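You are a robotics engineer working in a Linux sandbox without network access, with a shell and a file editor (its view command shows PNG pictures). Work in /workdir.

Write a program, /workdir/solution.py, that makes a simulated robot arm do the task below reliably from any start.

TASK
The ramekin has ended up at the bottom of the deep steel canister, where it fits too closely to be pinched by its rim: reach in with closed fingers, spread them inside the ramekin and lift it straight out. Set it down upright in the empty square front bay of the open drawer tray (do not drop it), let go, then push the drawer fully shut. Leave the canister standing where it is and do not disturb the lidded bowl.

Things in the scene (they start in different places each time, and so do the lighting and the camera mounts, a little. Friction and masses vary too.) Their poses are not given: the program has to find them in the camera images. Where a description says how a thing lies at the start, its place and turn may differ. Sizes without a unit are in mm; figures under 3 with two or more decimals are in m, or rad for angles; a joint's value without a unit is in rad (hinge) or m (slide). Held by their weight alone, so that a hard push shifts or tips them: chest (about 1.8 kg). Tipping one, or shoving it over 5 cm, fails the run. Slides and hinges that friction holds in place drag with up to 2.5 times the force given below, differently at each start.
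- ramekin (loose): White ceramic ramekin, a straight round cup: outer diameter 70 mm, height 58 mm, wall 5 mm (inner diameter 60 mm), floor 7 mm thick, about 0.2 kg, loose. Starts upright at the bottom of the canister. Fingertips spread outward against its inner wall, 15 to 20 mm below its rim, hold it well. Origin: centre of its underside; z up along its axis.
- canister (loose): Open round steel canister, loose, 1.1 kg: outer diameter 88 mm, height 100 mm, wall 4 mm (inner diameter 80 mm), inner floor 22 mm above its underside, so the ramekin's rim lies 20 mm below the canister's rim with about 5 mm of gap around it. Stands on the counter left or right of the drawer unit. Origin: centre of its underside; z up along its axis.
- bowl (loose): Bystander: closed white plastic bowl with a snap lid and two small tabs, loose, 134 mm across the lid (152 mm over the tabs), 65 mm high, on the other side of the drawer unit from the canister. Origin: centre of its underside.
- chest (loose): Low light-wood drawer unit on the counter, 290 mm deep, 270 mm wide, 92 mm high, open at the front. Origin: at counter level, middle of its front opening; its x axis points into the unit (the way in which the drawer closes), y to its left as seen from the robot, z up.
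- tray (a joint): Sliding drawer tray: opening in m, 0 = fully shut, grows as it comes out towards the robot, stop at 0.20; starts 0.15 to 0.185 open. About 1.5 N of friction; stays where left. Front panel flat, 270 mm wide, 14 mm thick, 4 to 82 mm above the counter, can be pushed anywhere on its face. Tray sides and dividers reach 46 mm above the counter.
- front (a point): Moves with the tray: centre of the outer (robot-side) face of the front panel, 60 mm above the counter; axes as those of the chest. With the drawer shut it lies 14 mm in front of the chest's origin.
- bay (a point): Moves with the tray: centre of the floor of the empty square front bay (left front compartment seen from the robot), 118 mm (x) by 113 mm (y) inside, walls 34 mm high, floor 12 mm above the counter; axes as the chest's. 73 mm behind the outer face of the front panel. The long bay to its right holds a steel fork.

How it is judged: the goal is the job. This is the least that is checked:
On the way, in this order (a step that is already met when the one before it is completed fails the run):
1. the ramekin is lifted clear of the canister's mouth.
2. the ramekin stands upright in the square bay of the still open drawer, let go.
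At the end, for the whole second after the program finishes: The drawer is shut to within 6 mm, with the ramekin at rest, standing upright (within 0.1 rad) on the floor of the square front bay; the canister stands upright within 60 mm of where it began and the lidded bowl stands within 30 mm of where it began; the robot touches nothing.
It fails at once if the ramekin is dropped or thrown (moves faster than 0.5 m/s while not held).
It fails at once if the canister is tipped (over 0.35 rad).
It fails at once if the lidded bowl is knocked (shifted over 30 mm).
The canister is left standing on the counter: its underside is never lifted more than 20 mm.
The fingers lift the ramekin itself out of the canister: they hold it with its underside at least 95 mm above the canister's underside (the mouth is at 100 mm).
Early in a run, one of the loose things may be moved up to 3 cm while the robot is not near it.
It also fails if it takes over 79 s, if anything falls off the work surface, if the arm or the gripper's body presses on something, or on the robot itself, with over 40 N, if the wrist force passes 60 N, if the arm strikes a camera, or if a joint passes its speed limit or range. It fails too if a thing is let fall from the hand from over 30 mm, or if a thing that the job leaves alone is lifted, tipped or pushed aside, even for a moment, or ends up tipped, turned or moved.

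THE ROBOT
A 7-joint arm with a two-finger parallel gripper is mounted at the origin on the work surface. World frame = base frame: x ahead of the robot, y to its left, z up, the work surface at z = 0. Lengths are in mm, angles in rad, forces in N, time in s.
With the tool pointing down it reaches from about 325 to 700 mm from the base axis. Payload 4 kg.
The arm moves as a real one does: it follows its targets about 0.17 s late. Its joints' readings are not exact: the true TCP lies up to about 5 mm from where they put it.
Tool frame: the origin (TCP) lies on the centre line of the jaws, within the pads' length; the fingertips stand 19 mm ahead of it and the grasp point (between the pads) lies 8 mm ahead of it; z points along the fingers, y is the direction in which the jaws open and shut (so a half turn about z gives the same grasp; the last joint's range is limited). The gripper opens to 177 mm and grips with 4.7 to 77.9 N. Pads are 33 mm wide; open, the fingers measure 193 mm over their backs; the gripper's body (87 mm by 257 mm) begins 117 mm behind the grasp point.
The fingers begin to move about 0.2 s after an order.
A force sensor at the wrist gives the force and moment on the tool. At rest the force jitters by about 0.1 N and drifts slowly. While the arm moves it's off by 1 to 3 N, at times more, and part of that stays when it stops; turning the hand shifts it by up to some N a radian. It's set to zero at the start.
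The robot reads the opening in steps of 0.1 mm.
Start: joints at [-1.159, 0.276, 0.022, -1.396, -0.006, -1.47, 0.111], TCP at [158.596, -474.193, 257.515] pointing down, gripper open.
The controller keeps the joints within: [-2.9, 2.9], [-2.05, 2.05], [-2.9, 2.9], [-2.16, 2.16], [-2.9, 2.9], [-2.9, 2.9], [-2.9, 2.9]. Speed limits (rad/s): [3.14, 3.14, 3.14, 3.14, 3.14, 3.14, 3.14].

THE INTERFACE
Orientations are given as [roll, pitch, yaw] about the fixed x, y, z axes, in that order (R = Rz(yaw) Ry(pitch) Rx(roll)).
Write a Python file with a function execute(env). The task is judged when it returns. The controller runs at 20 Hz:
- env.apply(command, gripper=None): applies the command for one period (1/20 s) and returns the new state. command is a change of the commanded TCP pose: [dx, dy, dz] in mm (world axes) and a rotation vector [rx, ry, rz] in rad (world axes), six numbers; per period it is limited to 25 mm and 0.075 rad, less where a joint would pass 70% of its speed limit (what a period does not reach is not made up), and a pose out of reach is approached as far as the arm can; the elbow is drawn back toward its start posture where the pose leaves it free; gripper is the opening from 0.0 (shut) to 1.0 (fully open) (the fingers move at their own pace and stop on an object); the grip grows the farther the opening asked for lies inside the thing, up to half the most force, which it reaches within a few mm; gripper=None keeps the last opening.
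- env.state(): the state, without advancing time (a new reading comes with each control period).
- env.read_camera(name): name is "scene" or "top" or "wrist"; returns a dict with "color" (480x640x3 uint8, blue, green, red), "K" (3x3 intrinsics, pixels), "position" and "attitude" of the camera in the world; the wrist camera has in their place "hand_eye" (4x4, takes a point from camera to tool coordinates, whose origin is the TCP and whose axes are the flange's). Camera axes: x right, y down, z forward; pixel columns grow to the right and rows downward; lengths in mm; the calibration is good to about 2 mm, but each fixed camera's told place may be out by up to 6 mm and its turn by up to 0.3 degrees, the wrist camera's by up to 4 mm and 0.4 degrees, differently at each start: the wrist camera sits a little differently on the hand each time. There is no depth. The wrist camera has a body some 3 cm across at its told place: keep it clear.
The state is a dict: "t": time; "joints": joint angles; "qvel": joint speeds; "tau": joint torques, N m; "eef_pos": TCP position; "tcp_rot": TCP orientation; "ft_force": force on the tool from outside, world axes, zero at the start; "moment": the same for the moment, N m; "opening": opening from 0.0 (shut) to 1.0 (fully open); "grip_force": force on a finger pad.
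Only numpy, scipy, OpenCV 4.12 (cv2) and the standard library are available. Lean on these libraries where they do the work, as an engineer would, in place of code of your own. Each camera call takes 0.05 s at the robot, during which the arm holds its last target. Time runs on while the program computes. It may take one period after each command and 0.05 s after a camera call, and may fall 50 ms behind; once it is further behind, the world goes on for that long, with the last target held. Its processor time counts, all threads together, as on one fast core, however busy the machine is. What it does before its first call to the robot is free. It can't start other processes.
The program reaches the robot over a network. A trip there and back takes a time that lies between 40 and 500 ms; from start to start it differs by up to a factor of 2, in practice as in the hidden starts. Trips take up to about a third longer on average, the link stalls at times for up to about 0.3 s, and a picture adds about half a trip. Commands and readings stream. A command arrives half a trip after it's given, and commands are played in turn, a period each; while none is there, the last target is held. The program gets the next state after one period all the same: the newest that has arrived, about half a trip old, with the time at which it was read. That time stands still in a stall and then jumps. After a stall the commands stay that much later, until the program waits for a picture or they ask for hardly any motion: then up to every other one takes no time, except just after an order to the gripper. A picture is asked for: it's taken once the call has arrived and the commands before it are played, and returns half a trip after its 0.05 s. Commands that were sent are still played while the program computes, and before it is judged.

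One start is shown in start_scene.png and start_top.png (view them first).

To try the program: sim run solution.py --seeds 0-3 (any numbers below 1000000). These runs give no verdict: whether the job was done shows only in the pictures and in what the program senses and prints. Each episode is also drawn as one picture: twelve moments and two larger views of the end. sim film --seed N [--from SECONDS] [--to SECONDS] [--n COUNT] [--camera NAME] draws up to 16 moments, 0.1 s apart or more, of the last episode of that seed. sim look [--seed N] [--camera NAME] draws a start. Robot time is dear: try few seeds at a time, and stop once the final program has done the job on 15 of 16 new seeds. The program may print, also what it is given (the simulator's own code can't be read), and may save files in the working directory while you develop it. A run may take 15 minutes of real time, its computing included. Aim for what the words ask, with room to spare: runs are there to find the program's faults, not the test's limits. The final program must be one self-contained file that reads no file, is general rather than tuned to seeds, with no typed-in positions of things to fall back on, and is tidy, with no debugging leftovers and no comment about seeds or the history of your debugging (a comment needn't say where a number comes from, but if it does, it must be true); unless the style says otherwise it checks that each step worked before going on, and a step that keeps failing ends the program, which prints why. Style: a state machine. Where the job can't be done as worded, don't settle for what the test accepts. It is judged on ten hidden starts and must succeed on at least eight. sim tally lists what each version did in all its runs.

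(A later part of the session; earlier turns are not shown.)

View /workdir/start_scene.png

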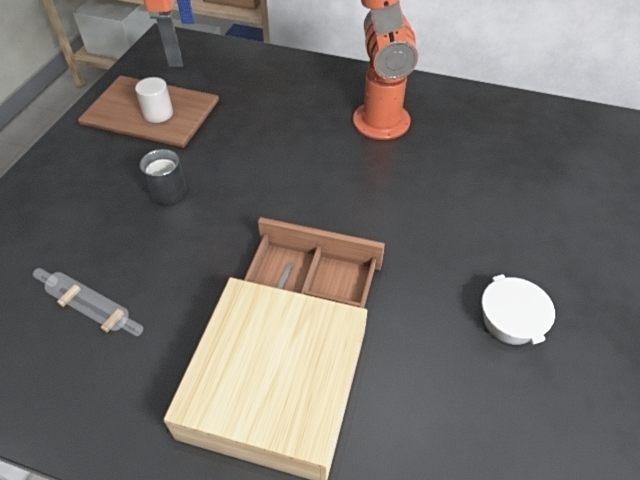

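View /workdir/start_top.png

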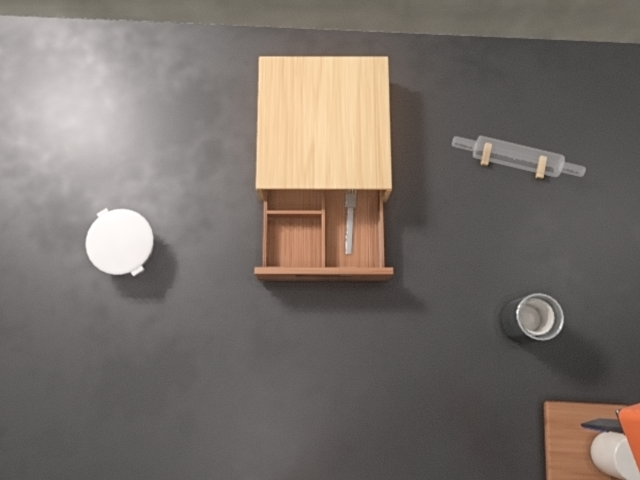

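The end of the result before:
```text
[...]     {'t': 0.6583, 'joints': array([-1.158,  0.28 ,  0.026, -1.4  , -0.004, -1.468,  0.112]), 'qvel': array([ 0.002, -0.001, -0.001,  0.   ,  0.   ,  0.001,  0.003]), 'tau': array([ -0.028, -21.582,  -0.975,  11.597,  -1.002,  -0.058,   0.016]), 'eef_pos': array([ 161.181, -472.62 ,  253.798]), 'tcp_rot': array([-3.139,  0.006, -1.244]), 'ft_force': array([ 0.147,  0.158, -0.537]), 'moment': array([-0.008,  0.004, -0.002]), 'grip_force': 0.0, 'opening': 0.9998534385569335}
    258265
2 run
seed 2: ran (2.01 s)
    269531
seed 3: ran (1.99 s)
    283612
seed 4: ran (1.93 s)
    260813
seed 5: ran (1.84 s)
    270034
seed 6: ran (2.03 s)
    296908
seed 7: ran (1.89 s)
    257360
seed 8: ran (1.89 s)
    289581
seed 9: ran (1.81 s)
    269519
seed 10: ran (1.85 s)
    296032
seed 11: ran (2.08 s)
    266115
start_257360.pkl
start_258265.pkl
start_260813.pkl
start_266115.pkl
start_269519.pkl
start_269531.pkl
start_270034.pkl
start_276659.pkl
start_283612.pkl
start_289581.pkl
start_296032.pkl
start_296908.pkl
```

```bash
cd /workdir/data; i=0; for k in 276659 258265 269531 283612 260813 270034 296908 257360 289581 269519 296032 266115; do mv start_$k.pkl s$i.pkl; i=$((i+1)); done; cd ..; cat > t1.py <<'E'
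import pickle,cv2,numpy as np
from scipy.spatial.transform import Rotation as Ro
def rect(c,z,res=2.5):
    R=Ro.from_euler('xyz',c['attitude']).as_matrix();p=np.array(c['position'])
    A=np.array([[0,-res,1050-p[0]],[-res,0,650-p[1]],[0,0,z-p[2]]])
    return cv2.warpPerspective(c['color'],np.array(c['K'])@R.T@A,(int(1300/res),int(950/res)),flags=cv2.WARP_INVERSE_MAP|1)
rows=[]
for s in (1,5,8,10):
    d=pickle.load(open(f'data/s{s}.pkl','rb'))
    rows.append(np.hstack([rect(d['top'],100),rect(d['scene'],100),cv2.resize(d['wrist']['color'],(507,380))]))
cv2.imwrite('m.png',np.vstack(rows))
E
python3 t1.py
```

View /workdir/m.png

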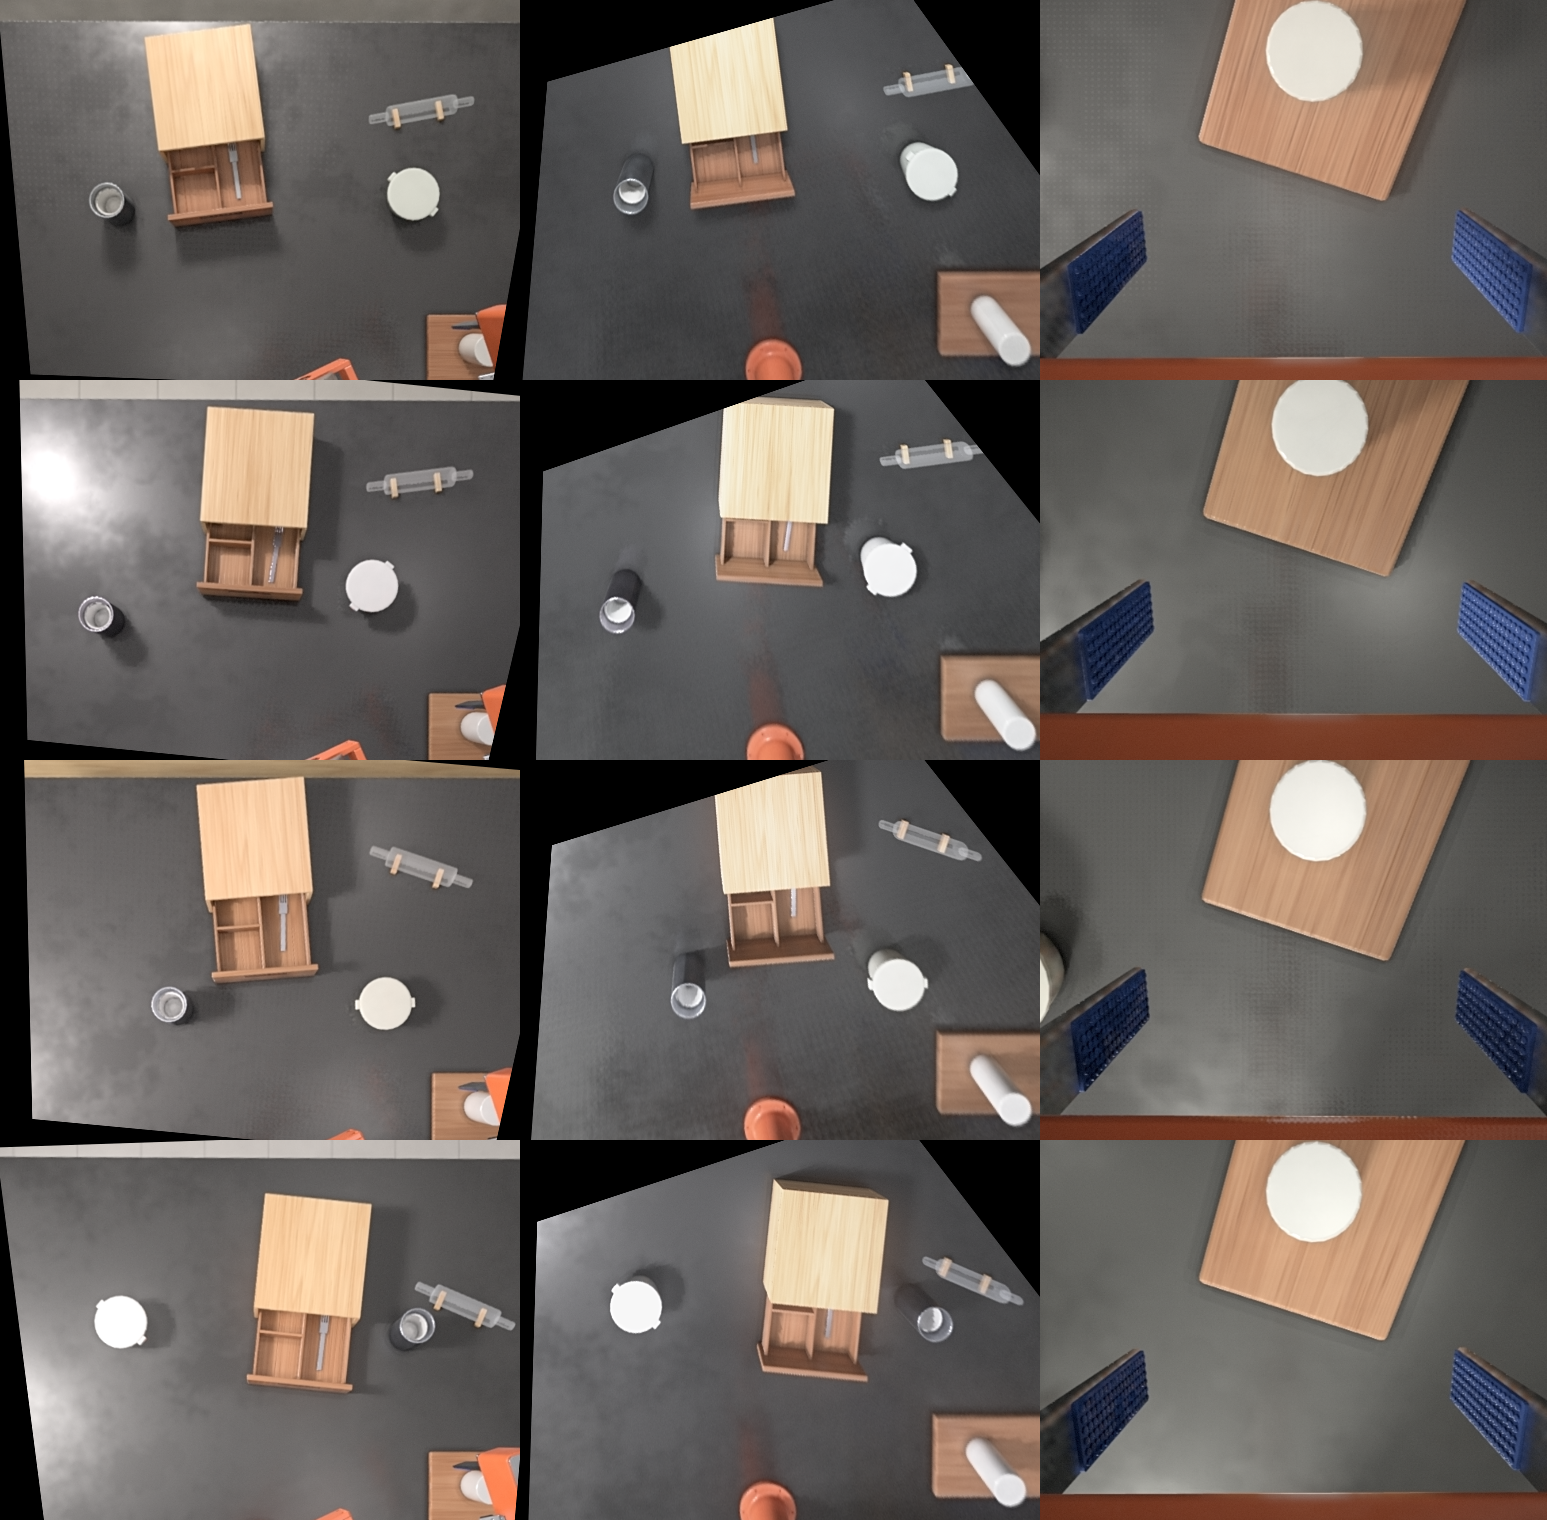

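```bash
cd /workdir; cat > vis.py <<'E'
import cv2, numpy as np
from scipy.spatial.transform import Rotation
from scipy.optimize import least_squares
def rot_z(a): return Rotation.from_euler('z',a).as_matrix()
class View:
    def __init__(s,image,K,R,p): s.image,s.K,s.R,s.p=image.astype(np.float32),np.array(K),R,np.array(p)
    def project(s,P):
        q=(P-s.p)@s.R@s.K.T; return q[...,:2]/q[...,2:]
    def plan(s,origin,yaw,size,res):
        A=np.column_stack([rot_z(yaw)[:,:2]*res,origin-s.p])
        return cv2.warpPerspective(s.image,s.K@s.R.T@A,size,flags=cv2.WARP_INVERSE_MAP|1,borderMode=cv2.BORDER_REPLICATE)
def fixed(c): return View(c['color'],c['K'],Rotation.from_euler('xyz',c['attitude']).as_matrix(),c['position'])
def wood(im): return np.clip(((im[...,2]-im[...,0])/(im[...,2]+20)-0.12)/0.1,0,1)
def chest(v):
    best=(-1,);res=5
    for yaw in np.arange(-.6,.61,.03):
        o=np.array([750,0,92])+rot_z(yaw)@[-500,-500,0]
        im=v.plan(o,yaw,(200,200),res); f=wood(im)*im[...,1]
        t=np.pad(np.ones((54,58),np.float32),6)
        _,m,_,(u,w)=cv2.minMaxLoc(cv2.matchTemplate(f,t,cv2.TM_CCOEFF_NORMED))
        if m>best[0]: best=(m,o+rot_z(yaw)@[(u+5.5)*res,(w+32.5)*res,0],yaw)
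    m,o,yaw=best
    o=o*[1,1,0]
    im=v.plan(o+rot_z(yaw)@[-260,-100,4],yaw,(260,200),1)
    pr=wood(im).mean(0)
    return m,o,yaw,260-np.argmax(pr>.7)-14
def ring(v,o,size,res,r):
    g=cv2.GaussianBlur(v.plan(o,0,size,res).mean(2),(0,0),.8)
    gx,gy=cv2.Sobel(g,-1,1,0)/8,cv2.Sobel(g,-1,0,1)/8
    n=np.hypot(gx,gy)+4
    k=int(r/res)+3; y,x=np.mgrid[-k:k+1,-k:k+1]; d=np.hypot(x,y)+1e-6
    w=np.exp(-.5*((d-r/res)/.7)**2); w/=w.sum()
    return -cv2.filter2D(gx/n,-1,w*x/d)-cv2.filter2D(gy/n,-1,w*y/d)
def can(views):
    o=np.array([0,-750,100.]);res=2
    sc=[ring(v,o,(400,750),res,45) for v in views]
    s=sc[0]+cv2.dilate(sc[1],np.ones((17,17)))
    out=[]
    for i in range(2):
        _,m,_,(u,w)=cv2.minMaxLoc(s); out.append((m,sc[0][w,u],o+[u*res,w*res,0])); cv2.circle(s,(u,w),25,0,-1)
    return out
E
cat > t2.py <<'E'
from vis import *
import pickle,time
np.set_printoptions(precision=2,suppress=True)
for s in range(12):
    d=pickle.load(open(f'data/s{s}.pkl','rb'));t=time.process_time()
    v=[fixed(d['top']),fixed(d['scene'])]
    print(s,*[np.round(a,2) for a in chest(v[0])],'|',*[np.round(a,2) for c in can(v) for a in c],round(time.process_time()-t,2))
E
python3 t2.py
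```

```text
0 1.0 [700.03 400.71   0.  ] -0.6 246 | 1.69 0.85 [ 484. -276.  100.] 0.87 0.23 [ 176. -584.  100.] 0.15
1 1.0 [ 822.7  -165.61    0.  ] -0.45 246 | 1.66 0.82 [550. 384. 100.] 0.88 0.3 [ 178. -580.  100.] 0.13
2 1.0 [684.45 312.6    0.  ] -0.12 246 | 1.71 0.85 [ 466. -264.  100.] 0.94 0.38 [ 192. -556.  100.] 0.15
3 1.0 [ 853.71 -246.69    0.  ] -0.12 246 | 1.64 0.84 [ 574. -356.  100.] 0.83 0.33 [ 188. -562.  100.] 0.13
4 1.0 [587.53 386.8    0.  ] -0.6 246 | 1.68 0.82 [450. 396. 100.] 0.77 0.28 [640. -18. 100.] 0.13
5 1.0 [485.53 443.92   0.  ] -0.42 246 | 1.7 0.85 [466. 412. 100.] 0.96 0.32 [ 180. -584.  100.] 0.14
6 0.92 [649.72  75.54   0.  ] -0.03 186 | 1.72 0.85 [440. 320. 100.] 0.74 0.22 [ 180. -588.  100.] 0.14
7 1.0 [1019.31   79.29    0.  ] -0.6 246 | 1.67 0.84 [510. 326. 100.] 0.79 0.18 [ 168. -564.  100.] 0.12
8 1.0 [613.82 293.54   0.  ] 0.24 246 | 1.72 0.87 [440. 228. 100.] 0.88 0.28 [ 178. -594.  100.] 0.12
9 1.0 [ 862.5 -257.5    0. ] 0.0 246 | 1.66 0.83 [ 464. -324.  100.] 0.87 0.28 [ 188. -584.  100.] 0.12
10 1.0 [895.16 295.96   0.  ] -0.57 246 | 1.66 0.84 [ 588. -392.  100.] 0.8 0.27 [ 188. -554.  100.] 0.12
11 1.0 [806.9  345.94   0.  ] 0.24 246 | 1.66 0.85 [ 384. -394.  100.] 0.86 0.23 [ 178. -588.  100.] 0.13
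```

```bash
cd /workdir; sed -i 's/TM_CCOEFF_NORMED/TM_CCOEFF/' vis.py; python3 t2.py | cut -d'|' -f1
cat vis.py > probe.py; cat >> probe.py <<'E'
import pickle
def down(yaw,tilt=0): return Rotation.from_euler('xyz',[np.pi,-tilt,yaw])
def execute(env):
    np.set_printoptions(precision=3,suppress=True,linewidth=200)
    D={'log':[],'pics':{}}
    t=env.read_camera('top');v=[fixed(t),fixed(env.read_camera('scene'))];D['top']=t
    _,o,yaw,op=chest(v[0]);c=can(v)[0][2]
    s=env.state();cur=[np.array(s['eef_pos']),Rotation.from_euler('xyz',s['tcp_rot'])]
    def ap(cmd,g=None):
        s=env.apply(cmd,g);D['log'].append(s);return s
    def move(p,R,g=None):
        d=np.array(p)-cur[0];r=(R*cur[1].inv()).as_rotvec()
        n=int(20*max(np.linalg.norm(d)/200,np.linalg.norm(r)/.7,.6))
        for k in np.diff((1-np.cos(np.linspace(0,np.pi,n+1)))/2): ap(np.r_[d*k,r*k],g)
        cur[:]=np.array(p),R
        for i in range(12): s=ap(np.zeros(6))
        print(round(s['t'],2),cur[0],s['eef_pos']-cur[0],(Rotation.from_euler('xyz',s['tcp_rot'])*R.inv()).as_rotvec(),s['joints'],s['ft_force'],s['opening'])
    def pic(n,cam='wrist'): D['pics'][n]=(env.read_camera(cam),env.state())
    pic('start')
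    a=np.arctan2(c[1],c[0])
    move([*c[:2],220],down(a));pic('c220')
    move([*c[:2],140],down(a));pic('c140')
    move([*c[:2],140],down(a),.6);pic('c140h')
    move([*c[:2],140],down(a),0);pic('c140s');pic('sc','scene')
    b=o+rot_z(yaw)@[-op-14+73,60,0]
    move([*c[:2],200],down(a),.2)
    move([*b[:2],220],down(yaw));pic('b220');pic('sc2','scene')
    b=o+rot_z(yaw)@[-op-14+20,0,0]
    move([*b[:2],220],down(yaw),1);pic('d220')
    move([*o[:2],150],down(yaw),0)
    pickle.dump(D,open(f"data/p{int(t['position'][0]*1000)}.pkl",'wb'))
E
sim run probe.py --seeds 3; sim run probe.py --seeds 5; cat > t3.py <<'E'
import pickle,cv2,numpy as np,sys
D=pickle.load(open('data/p283612.pkl','rb'))
im=[p[0]['color'] for p in D['pics'].values()]
cv2.imwrite('m.png',np.vstack([np.hstack(im[i:i+3]) for i in (0,3,6)]))
E
python3 t3.py
```

View /workdir/m.png

```text
0 163208.2 [642.3  -26.71   0.  ] -0.15 182 
1 193663.53 [692.54 121.5    0.  ] 0.12 163 
2 172377.45 [661.63  -1.94   0.  ] -0.12 175 
3 178339.28 [675.36  70.29   0.  ] 0.03 153 
4 165020.09 [694.76 -61.33   0.  ] -0.12 171 
5 177457.39 [693.35  15.93   0.  ] -0.06 156 
6 148380.14 [649.72  75.54   0.  ] -0.03 186 
7 171904.48 [608.3  15.3   0. ] -0.09 159 
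8 147970.98 [712.12   5.24   0.  ] 0.06 179 
9 175584.84 [702.95  48.47   0.  ] 0.09 182 
10 172546.69 [ 621.52 -116.42    0.  ] -0.09 169 
11 175118.31 [621.74  43.16   0.  ] -0.12 157 
seed 3: ran (17.17 s, 0.08 s of it while the program computed)
  peaks (forces smoothed over 0.04 s; joint_speed as a share of its limit): {'wrist_N': 1.85, 'joint_speed': 0.24}
  printed:
    3.48 [ 574. -356.  220.] [-2.887 -2.339  3.946] [-0.007 -0.004 -0.005] [-0.609  0.67   0.294 -0.868 -0.186 -1.617  0.173] [-0.407  0.039 -1.02 ] 0.9998534385569335
    4.91 [ 574. -356.  140.] [-2.501 -1.642  4.095] [-0.006 -0.004 -0.004] [-0.583  0.693  0.209 -1.042 -0.138 -1.413  0.159] [-0.896  0.552 -0.801] 0.9998534385569335
    6.34 [ 574. -356.  140.] [-2.611 -1.544  3.702] [-0.006 -0.004 -0.004] [-0.567  0.697  0.178 -1.035 -0.119 -1.412  0.147] [-0.12   0.119 -0.841] 0.6003551296505074
    7.78 [ 574. -356.  140.] [-2.577 -1.571  3.713] [-0.006 -0.004 -0.004] [-0.557  0.7    0.159 -1.03  -0.107 -1.412  0.14 ] [-0.107 -0.034 -0.941] 0.0022153325817361896
    9.44 [ 574. -356.  200.] [-2.693 -1.733  3.197] [-0.005 -0.004 -0.004] [-0.556  0.686  0.171 -0.894 -0.111 -1.563  0.136] [-0.786 -0.028 -1.036] 0.20011837655016915
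    12.44 [579.601 127.446 220.   ] [-2.444 -2.002  3.749] [-0.003 -0.007 -0.004] [ 0.164  0.457  0.232 -1.222 -0.108 -1.468  0.358] [-0.75  -0.289 -0.84 ] 0.20011837655016915
    14.11 [528.424  65.883 220.   ] [-1.536 -0.487  3.512] [-0.001 -0.009 -0.001] [ 0.137  0.332  0.124 -1.408 -0.045 -1.396  0.233] [-1.095  0.305 -1.049] 0.9983765501691094
    15.74 [675.358  70.293 150.   ] [-2.594 -1.037  4.16 ] [-0.002 -0.007 -0.003] [ 0.103  0.701  0.166 -1.001 -0.111 -1.441  0.217] [-0.313  0.015 -1.048] 0.0022153325817361896
seed 3 drawn, picture: /workdir/pics/film_13_3.png
1 run
seed 5: ran (18.49 s, 0.07 s of it while the program computed)
  peaks (forces smoothed over 0.04 s; joint_speed as a share of its limit): {'wrist_N': 1.69, 'joint_speed': 0.26}
  printed:
    5.83 [466. 412. 220.] [-2.577 -2.173  3.733] [ 0.001 -0.006 -0.004] [ 0.533  0.504  0.479 -1.166 -0.23  -1.516  0.251] [-0.162 -2.697 -0.493] 0.9998534385569335
    7.26 [466. 412. 140.] [-3.364 -2.288  2.986] [ 0.001 -0.005 -0.003] [ 0.628  0.549  0.303 -1.298 -0.166 -1.315  0.21 ] [-0.502 -2.582 -0.555] 0.9998534385569335
    8.64 [466. 412. 140.] [-2.707 -1.464  3.668] [ 0.002 -0.006 -0.004] [ 0.681  0.558  0.219 -1.277 -0.123 -1.313  0.178] [-0.145 -1.975 -0.562] 0.6003551296505074
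    10.03 [466. 412. 140.] [-2.624 -1.585  3.691] [ 0.002 -0.006 -0.004] [ 0.713  0.565  0.167 -1.265 -0.096 -1.313  0.158] [-0.376 -1.98  -0.283] 0.0022153325817361896
    11.59 [466. 412. 200.] [-3.517 -0.469  3.312] [ 0.003 -0.006 -0.002] [ 0.727  0.542  0.154 -1.141 -0.082 -1.458  0.145] [-0.192 -1.723 -0.478] 0.20011837655016915
    13.94 [600.125  81.634 220.   ] [-2.043 -0.967  3.305] [-0.002 -0.006 -0.003] [ 0.243  0.532 -0.034 -1.116  0.013 -1.488  0.276] [-0.66  -1.238 -0.487] 0.20011837655016915
    15.51 [543.623  24.92  220.   ] [-2.928 -1.065  3.509] [-0.001 -0.005 -0.003] [ 0.172  0.387 -0.042 -1.338  0.014 -1.413  0.194] [-0.748 -1.067 -0.893] 0.9991149943630214
    17.1 [693.353  15.925 150.   ] [-2.295 -1.429  4.149] [-0.003 -0.008 -0.004] [ 0.06   0.754  0.089 -0.908 -0.065 -1.475  0.195] [-1.208 -1.669 -0.071] 0.0022153325817361896
seed 5 drawn, picture: /workdir/pics/film_14_5.png
1 run
```

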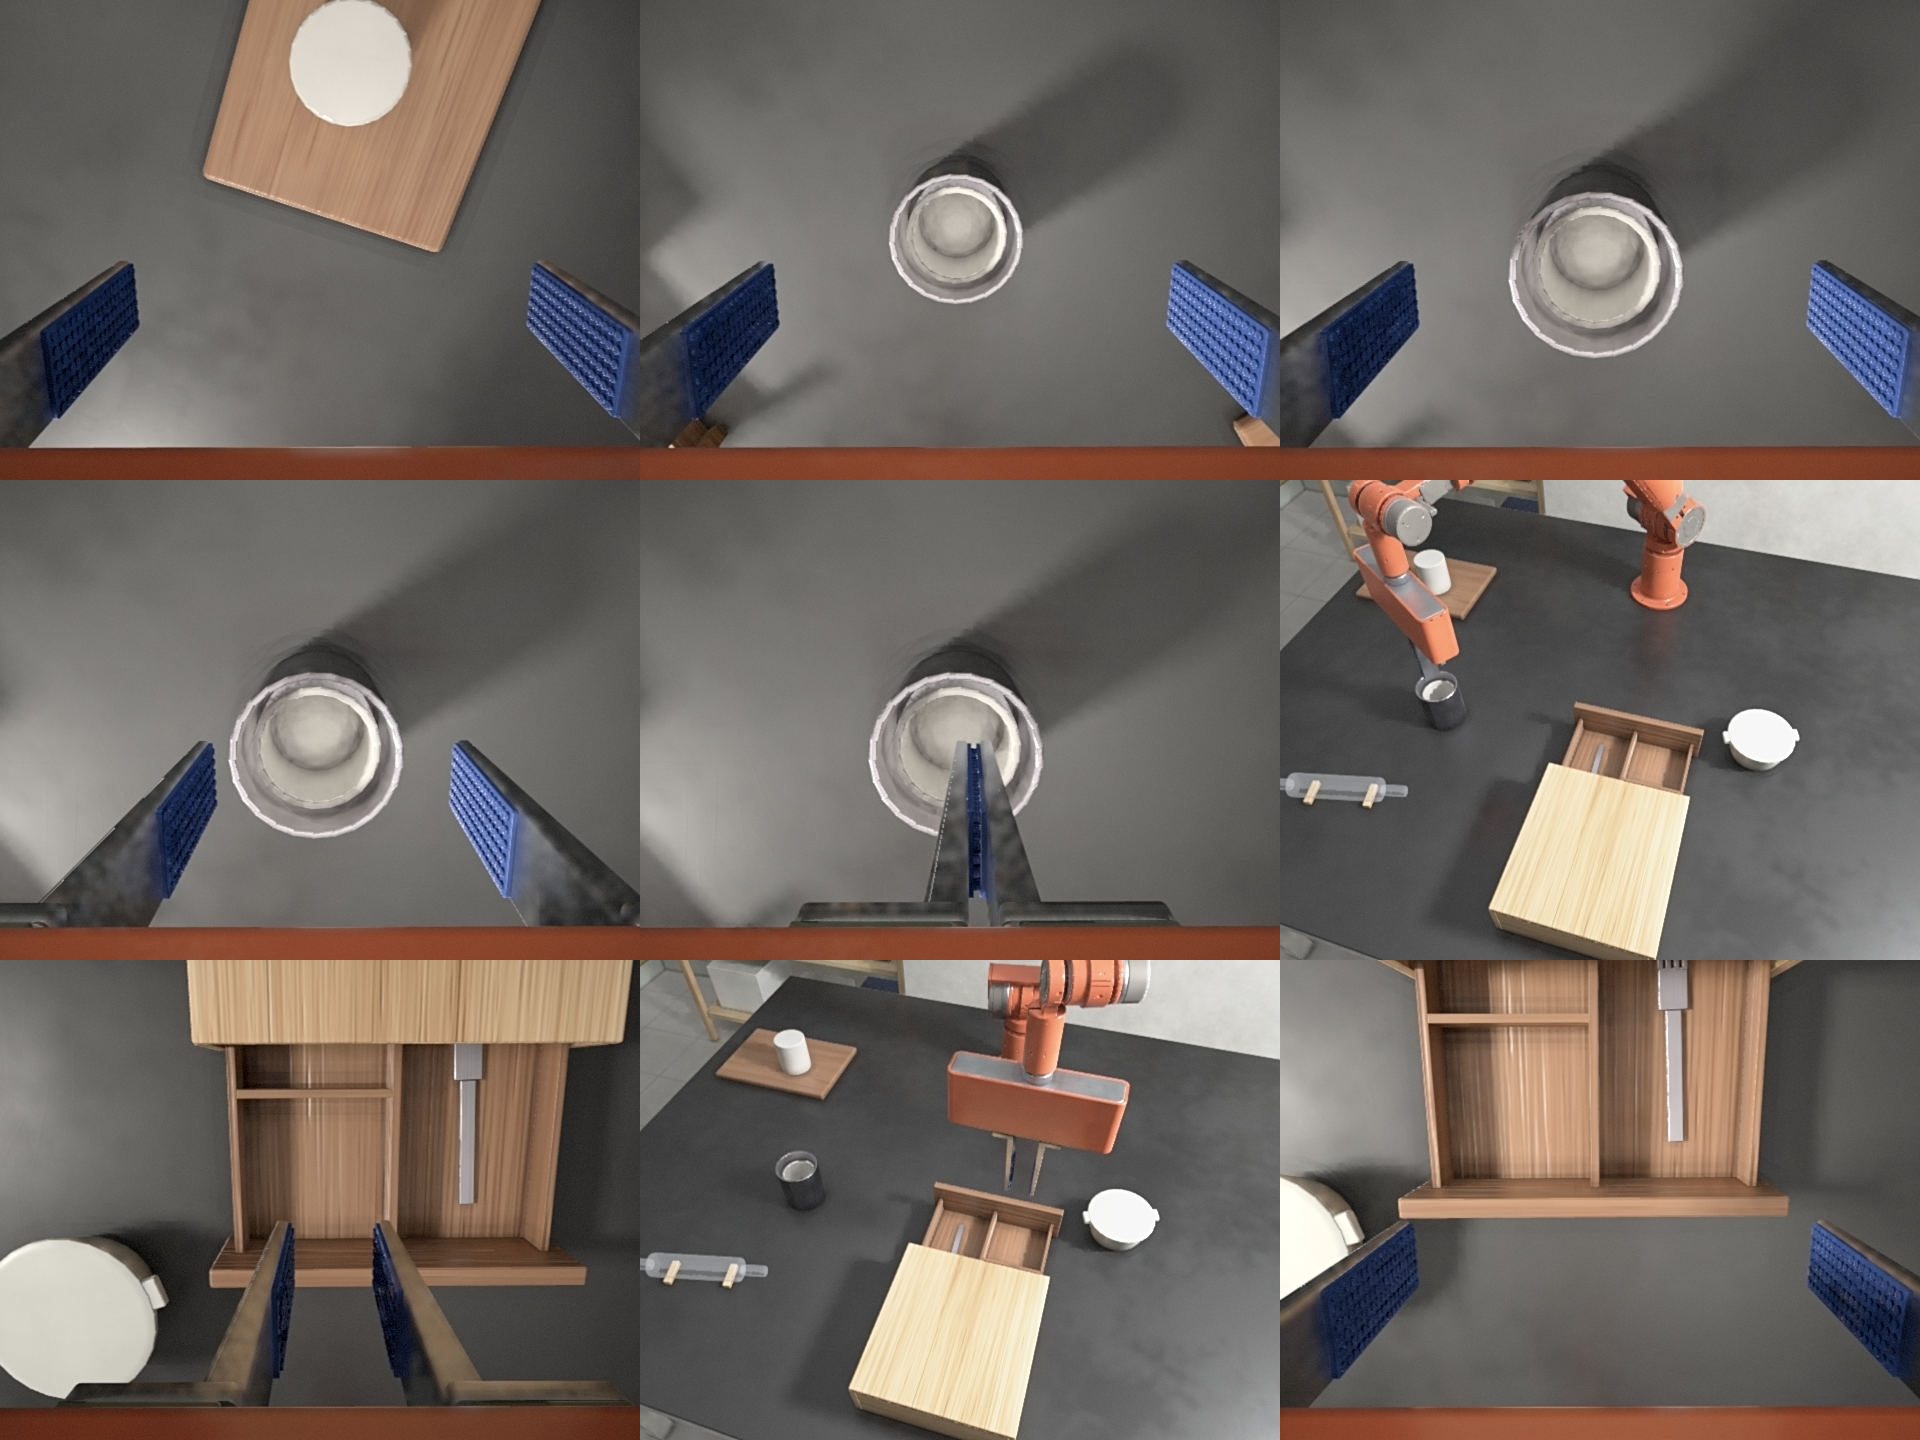

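```bash
cd /workdir; cat > t4.py <<'E'
from vis import *
import pickle
ims=[]
for s in range(12):
    c=pickle.load(open(f'data/s{s}.pkl','rb'))['wrist'];H=np.array(c['hand_eye'])
    v=View(c['color'],c['K'],H[:3,:3],H[:3,3])
    if s<4:
      im=cv2.resize(c['color'],None,fx=3,fy=3,interpolation=cv2.INTER_CUBIC)
      for y in (-88.5,88.5):
        P=np.array([[16.5,y,19],[-16.5,y,19],[-16.5,y,-35],[16.5,y,-35]])
        cv2.polylines(im,[np.int32(v.project(P)*3+1.5)],True,(0,255,0))
      ims.append(np.hstack([im[720:1340,30:480],im[720:1340,1470:1920]]))
    print(H[:3,3])
cv2.imwrite('m.png',np.vstack([np.hstack(ims[:2]),np.hstack(ims[2:])]))
o=[]
for f in ('283612','270034'):
    D=pickle.load(open(f'data/p{f}.pkl','rb'))
    o.append(np.hstack([cv2.resize(D['pics'][k][0]['color'][150:400,200:450],None,fx=3,fy=3,interpolation=cv2.INTER_CUBIC) for k in('c140','c140s')]))
    L=D['log'];print([(round(s['t'],2),round(s['opening'],2)) for s in L[-75:-40]])
    print([np.round(s['eef_pos'],1).tolist() for s in L[:14]])
cv2.imwrite('m2.png',np.vstack(o))
E
python3 t4.py
```

View /workdir/m.png

View /workdir/m2.png

```text
[  81.34400409   -3.9535769  -204.80903857]
[  81.34395148   -3.95346601 -204.81269274]
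[  81.33966535   -3.95471313 -204.81617829]
[  81.34244299   -3.95400415 -204.81135148]
[  81.34549949   -3.95294986 -204.81298599]
[  81.3395075    -3.95485555 -204.8138626 ]
[  81.34373387   -3.9535527  -204.81226114]
[  81.34567201   -3.95277723 -204.81595242]
[  81.3392865    -3.95480649 -204.81685035]
[  81.34257458   -3.95388523 -204.8134293 ]
[  81.34379986   -3.95358977 -204.81062095]
[  81.34176665   -3.95392255 -204.81888537]
[(11.34, 0.2), (11.39, 0.2), (11.44, 0.2), (11.49, 0.2), (11.54, 0.2), (11.59, 0.2), (11.64, 0.2), (11.69, 0.2), (11.74, 0.2), (11.79, 0.2), (11.84, 0.2), (11.89, 0.2), (11.94, 0.2), (11.99, 0.2), (12.04, 0.2), (12.09, 0.2), (12.14, 0.2), (12.19, 0.2), (12.24, 0.2), (12.29, 0.2), (12.34, 0.2), (12.39, 0.2), (12.44, 0.2), (12.96, 0.2), (13.01, 0.2), (13.06, 0.2), (13.11, 0.2), (13.16, 0.2), (13.21, 0.2), (13.26, 0.21), (13.31, 0.25), (13.36, 0.3), (13.41, 0.36), (13.46, 0.41), (13.51, 0.47)]
[[161.2, -472.6, 253.8], [161.2, -472.6, 253.8], [161.2, -472.6, 253.8], [161.2, -472.6, 253.8], [161.2, -472.6, 253.8], [161.2, -472.6, 253.8], [161.3, -472.6, 253.8], [161.5, -472.6, 253.8], [163.3, -471.9, 254.0], [167.3, -470.8, 254.1], [173.1, -469.1, 254.2], [180.7, -467.3, 254.1], [189.6, -465.1, 253.9], [198.0, -462.7, 253.9]]
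[(12.84, 0.2), (12.89, 0.2), (12.94, 0.2), (12.99, 0.2), (13.04, 0.2), (13.09, 0.2), (13.14, 0.2), (13.19, 0.2), (13.24, 0.2), (13.29, 0.2), (13.34, 0.2), (13.39, 0.2), (13.44, 0.2), (13.49, 0.2), (13.54, 0.2), (13.59, 0.2), (13.64, 0.2), (13.69, 0.2), (13.74, 0.2), (13.79, 0.2), (13.84, 0.2), (13.89, 0.2), (13.94, 0.2), (14.36, 0.2), (14.41, 0.2), (14.46, 0.2), (14.51, 0.2), (14.56, 0.2), (14.61, 0.2), (14.66, 0.24), (14.71, 0.29), (14.76, 0.34), (14.81, 0.4), (14.86, 0.45), (14.91, 0.51)]
[[161.2, -472.6, 253.8], [161.2, -472.6, 253.8], [161.2, -472.6, 253.8], [161.2, -472.6, 253.8], [161.2, -472.6, 253.8], [161.2, -472.6, 253.9], [161.0, -472.1, 254.4], [160.4, -470.9, 254.9], [159.9, -469.4, 255.3], [160.6, -467.2, 255.7], [161.5, -464.4, 256.0], [162.5, -461.2, 256.2], [163.4, -457.6, 256.4], [164.6, -453.4, 256.5]]
```

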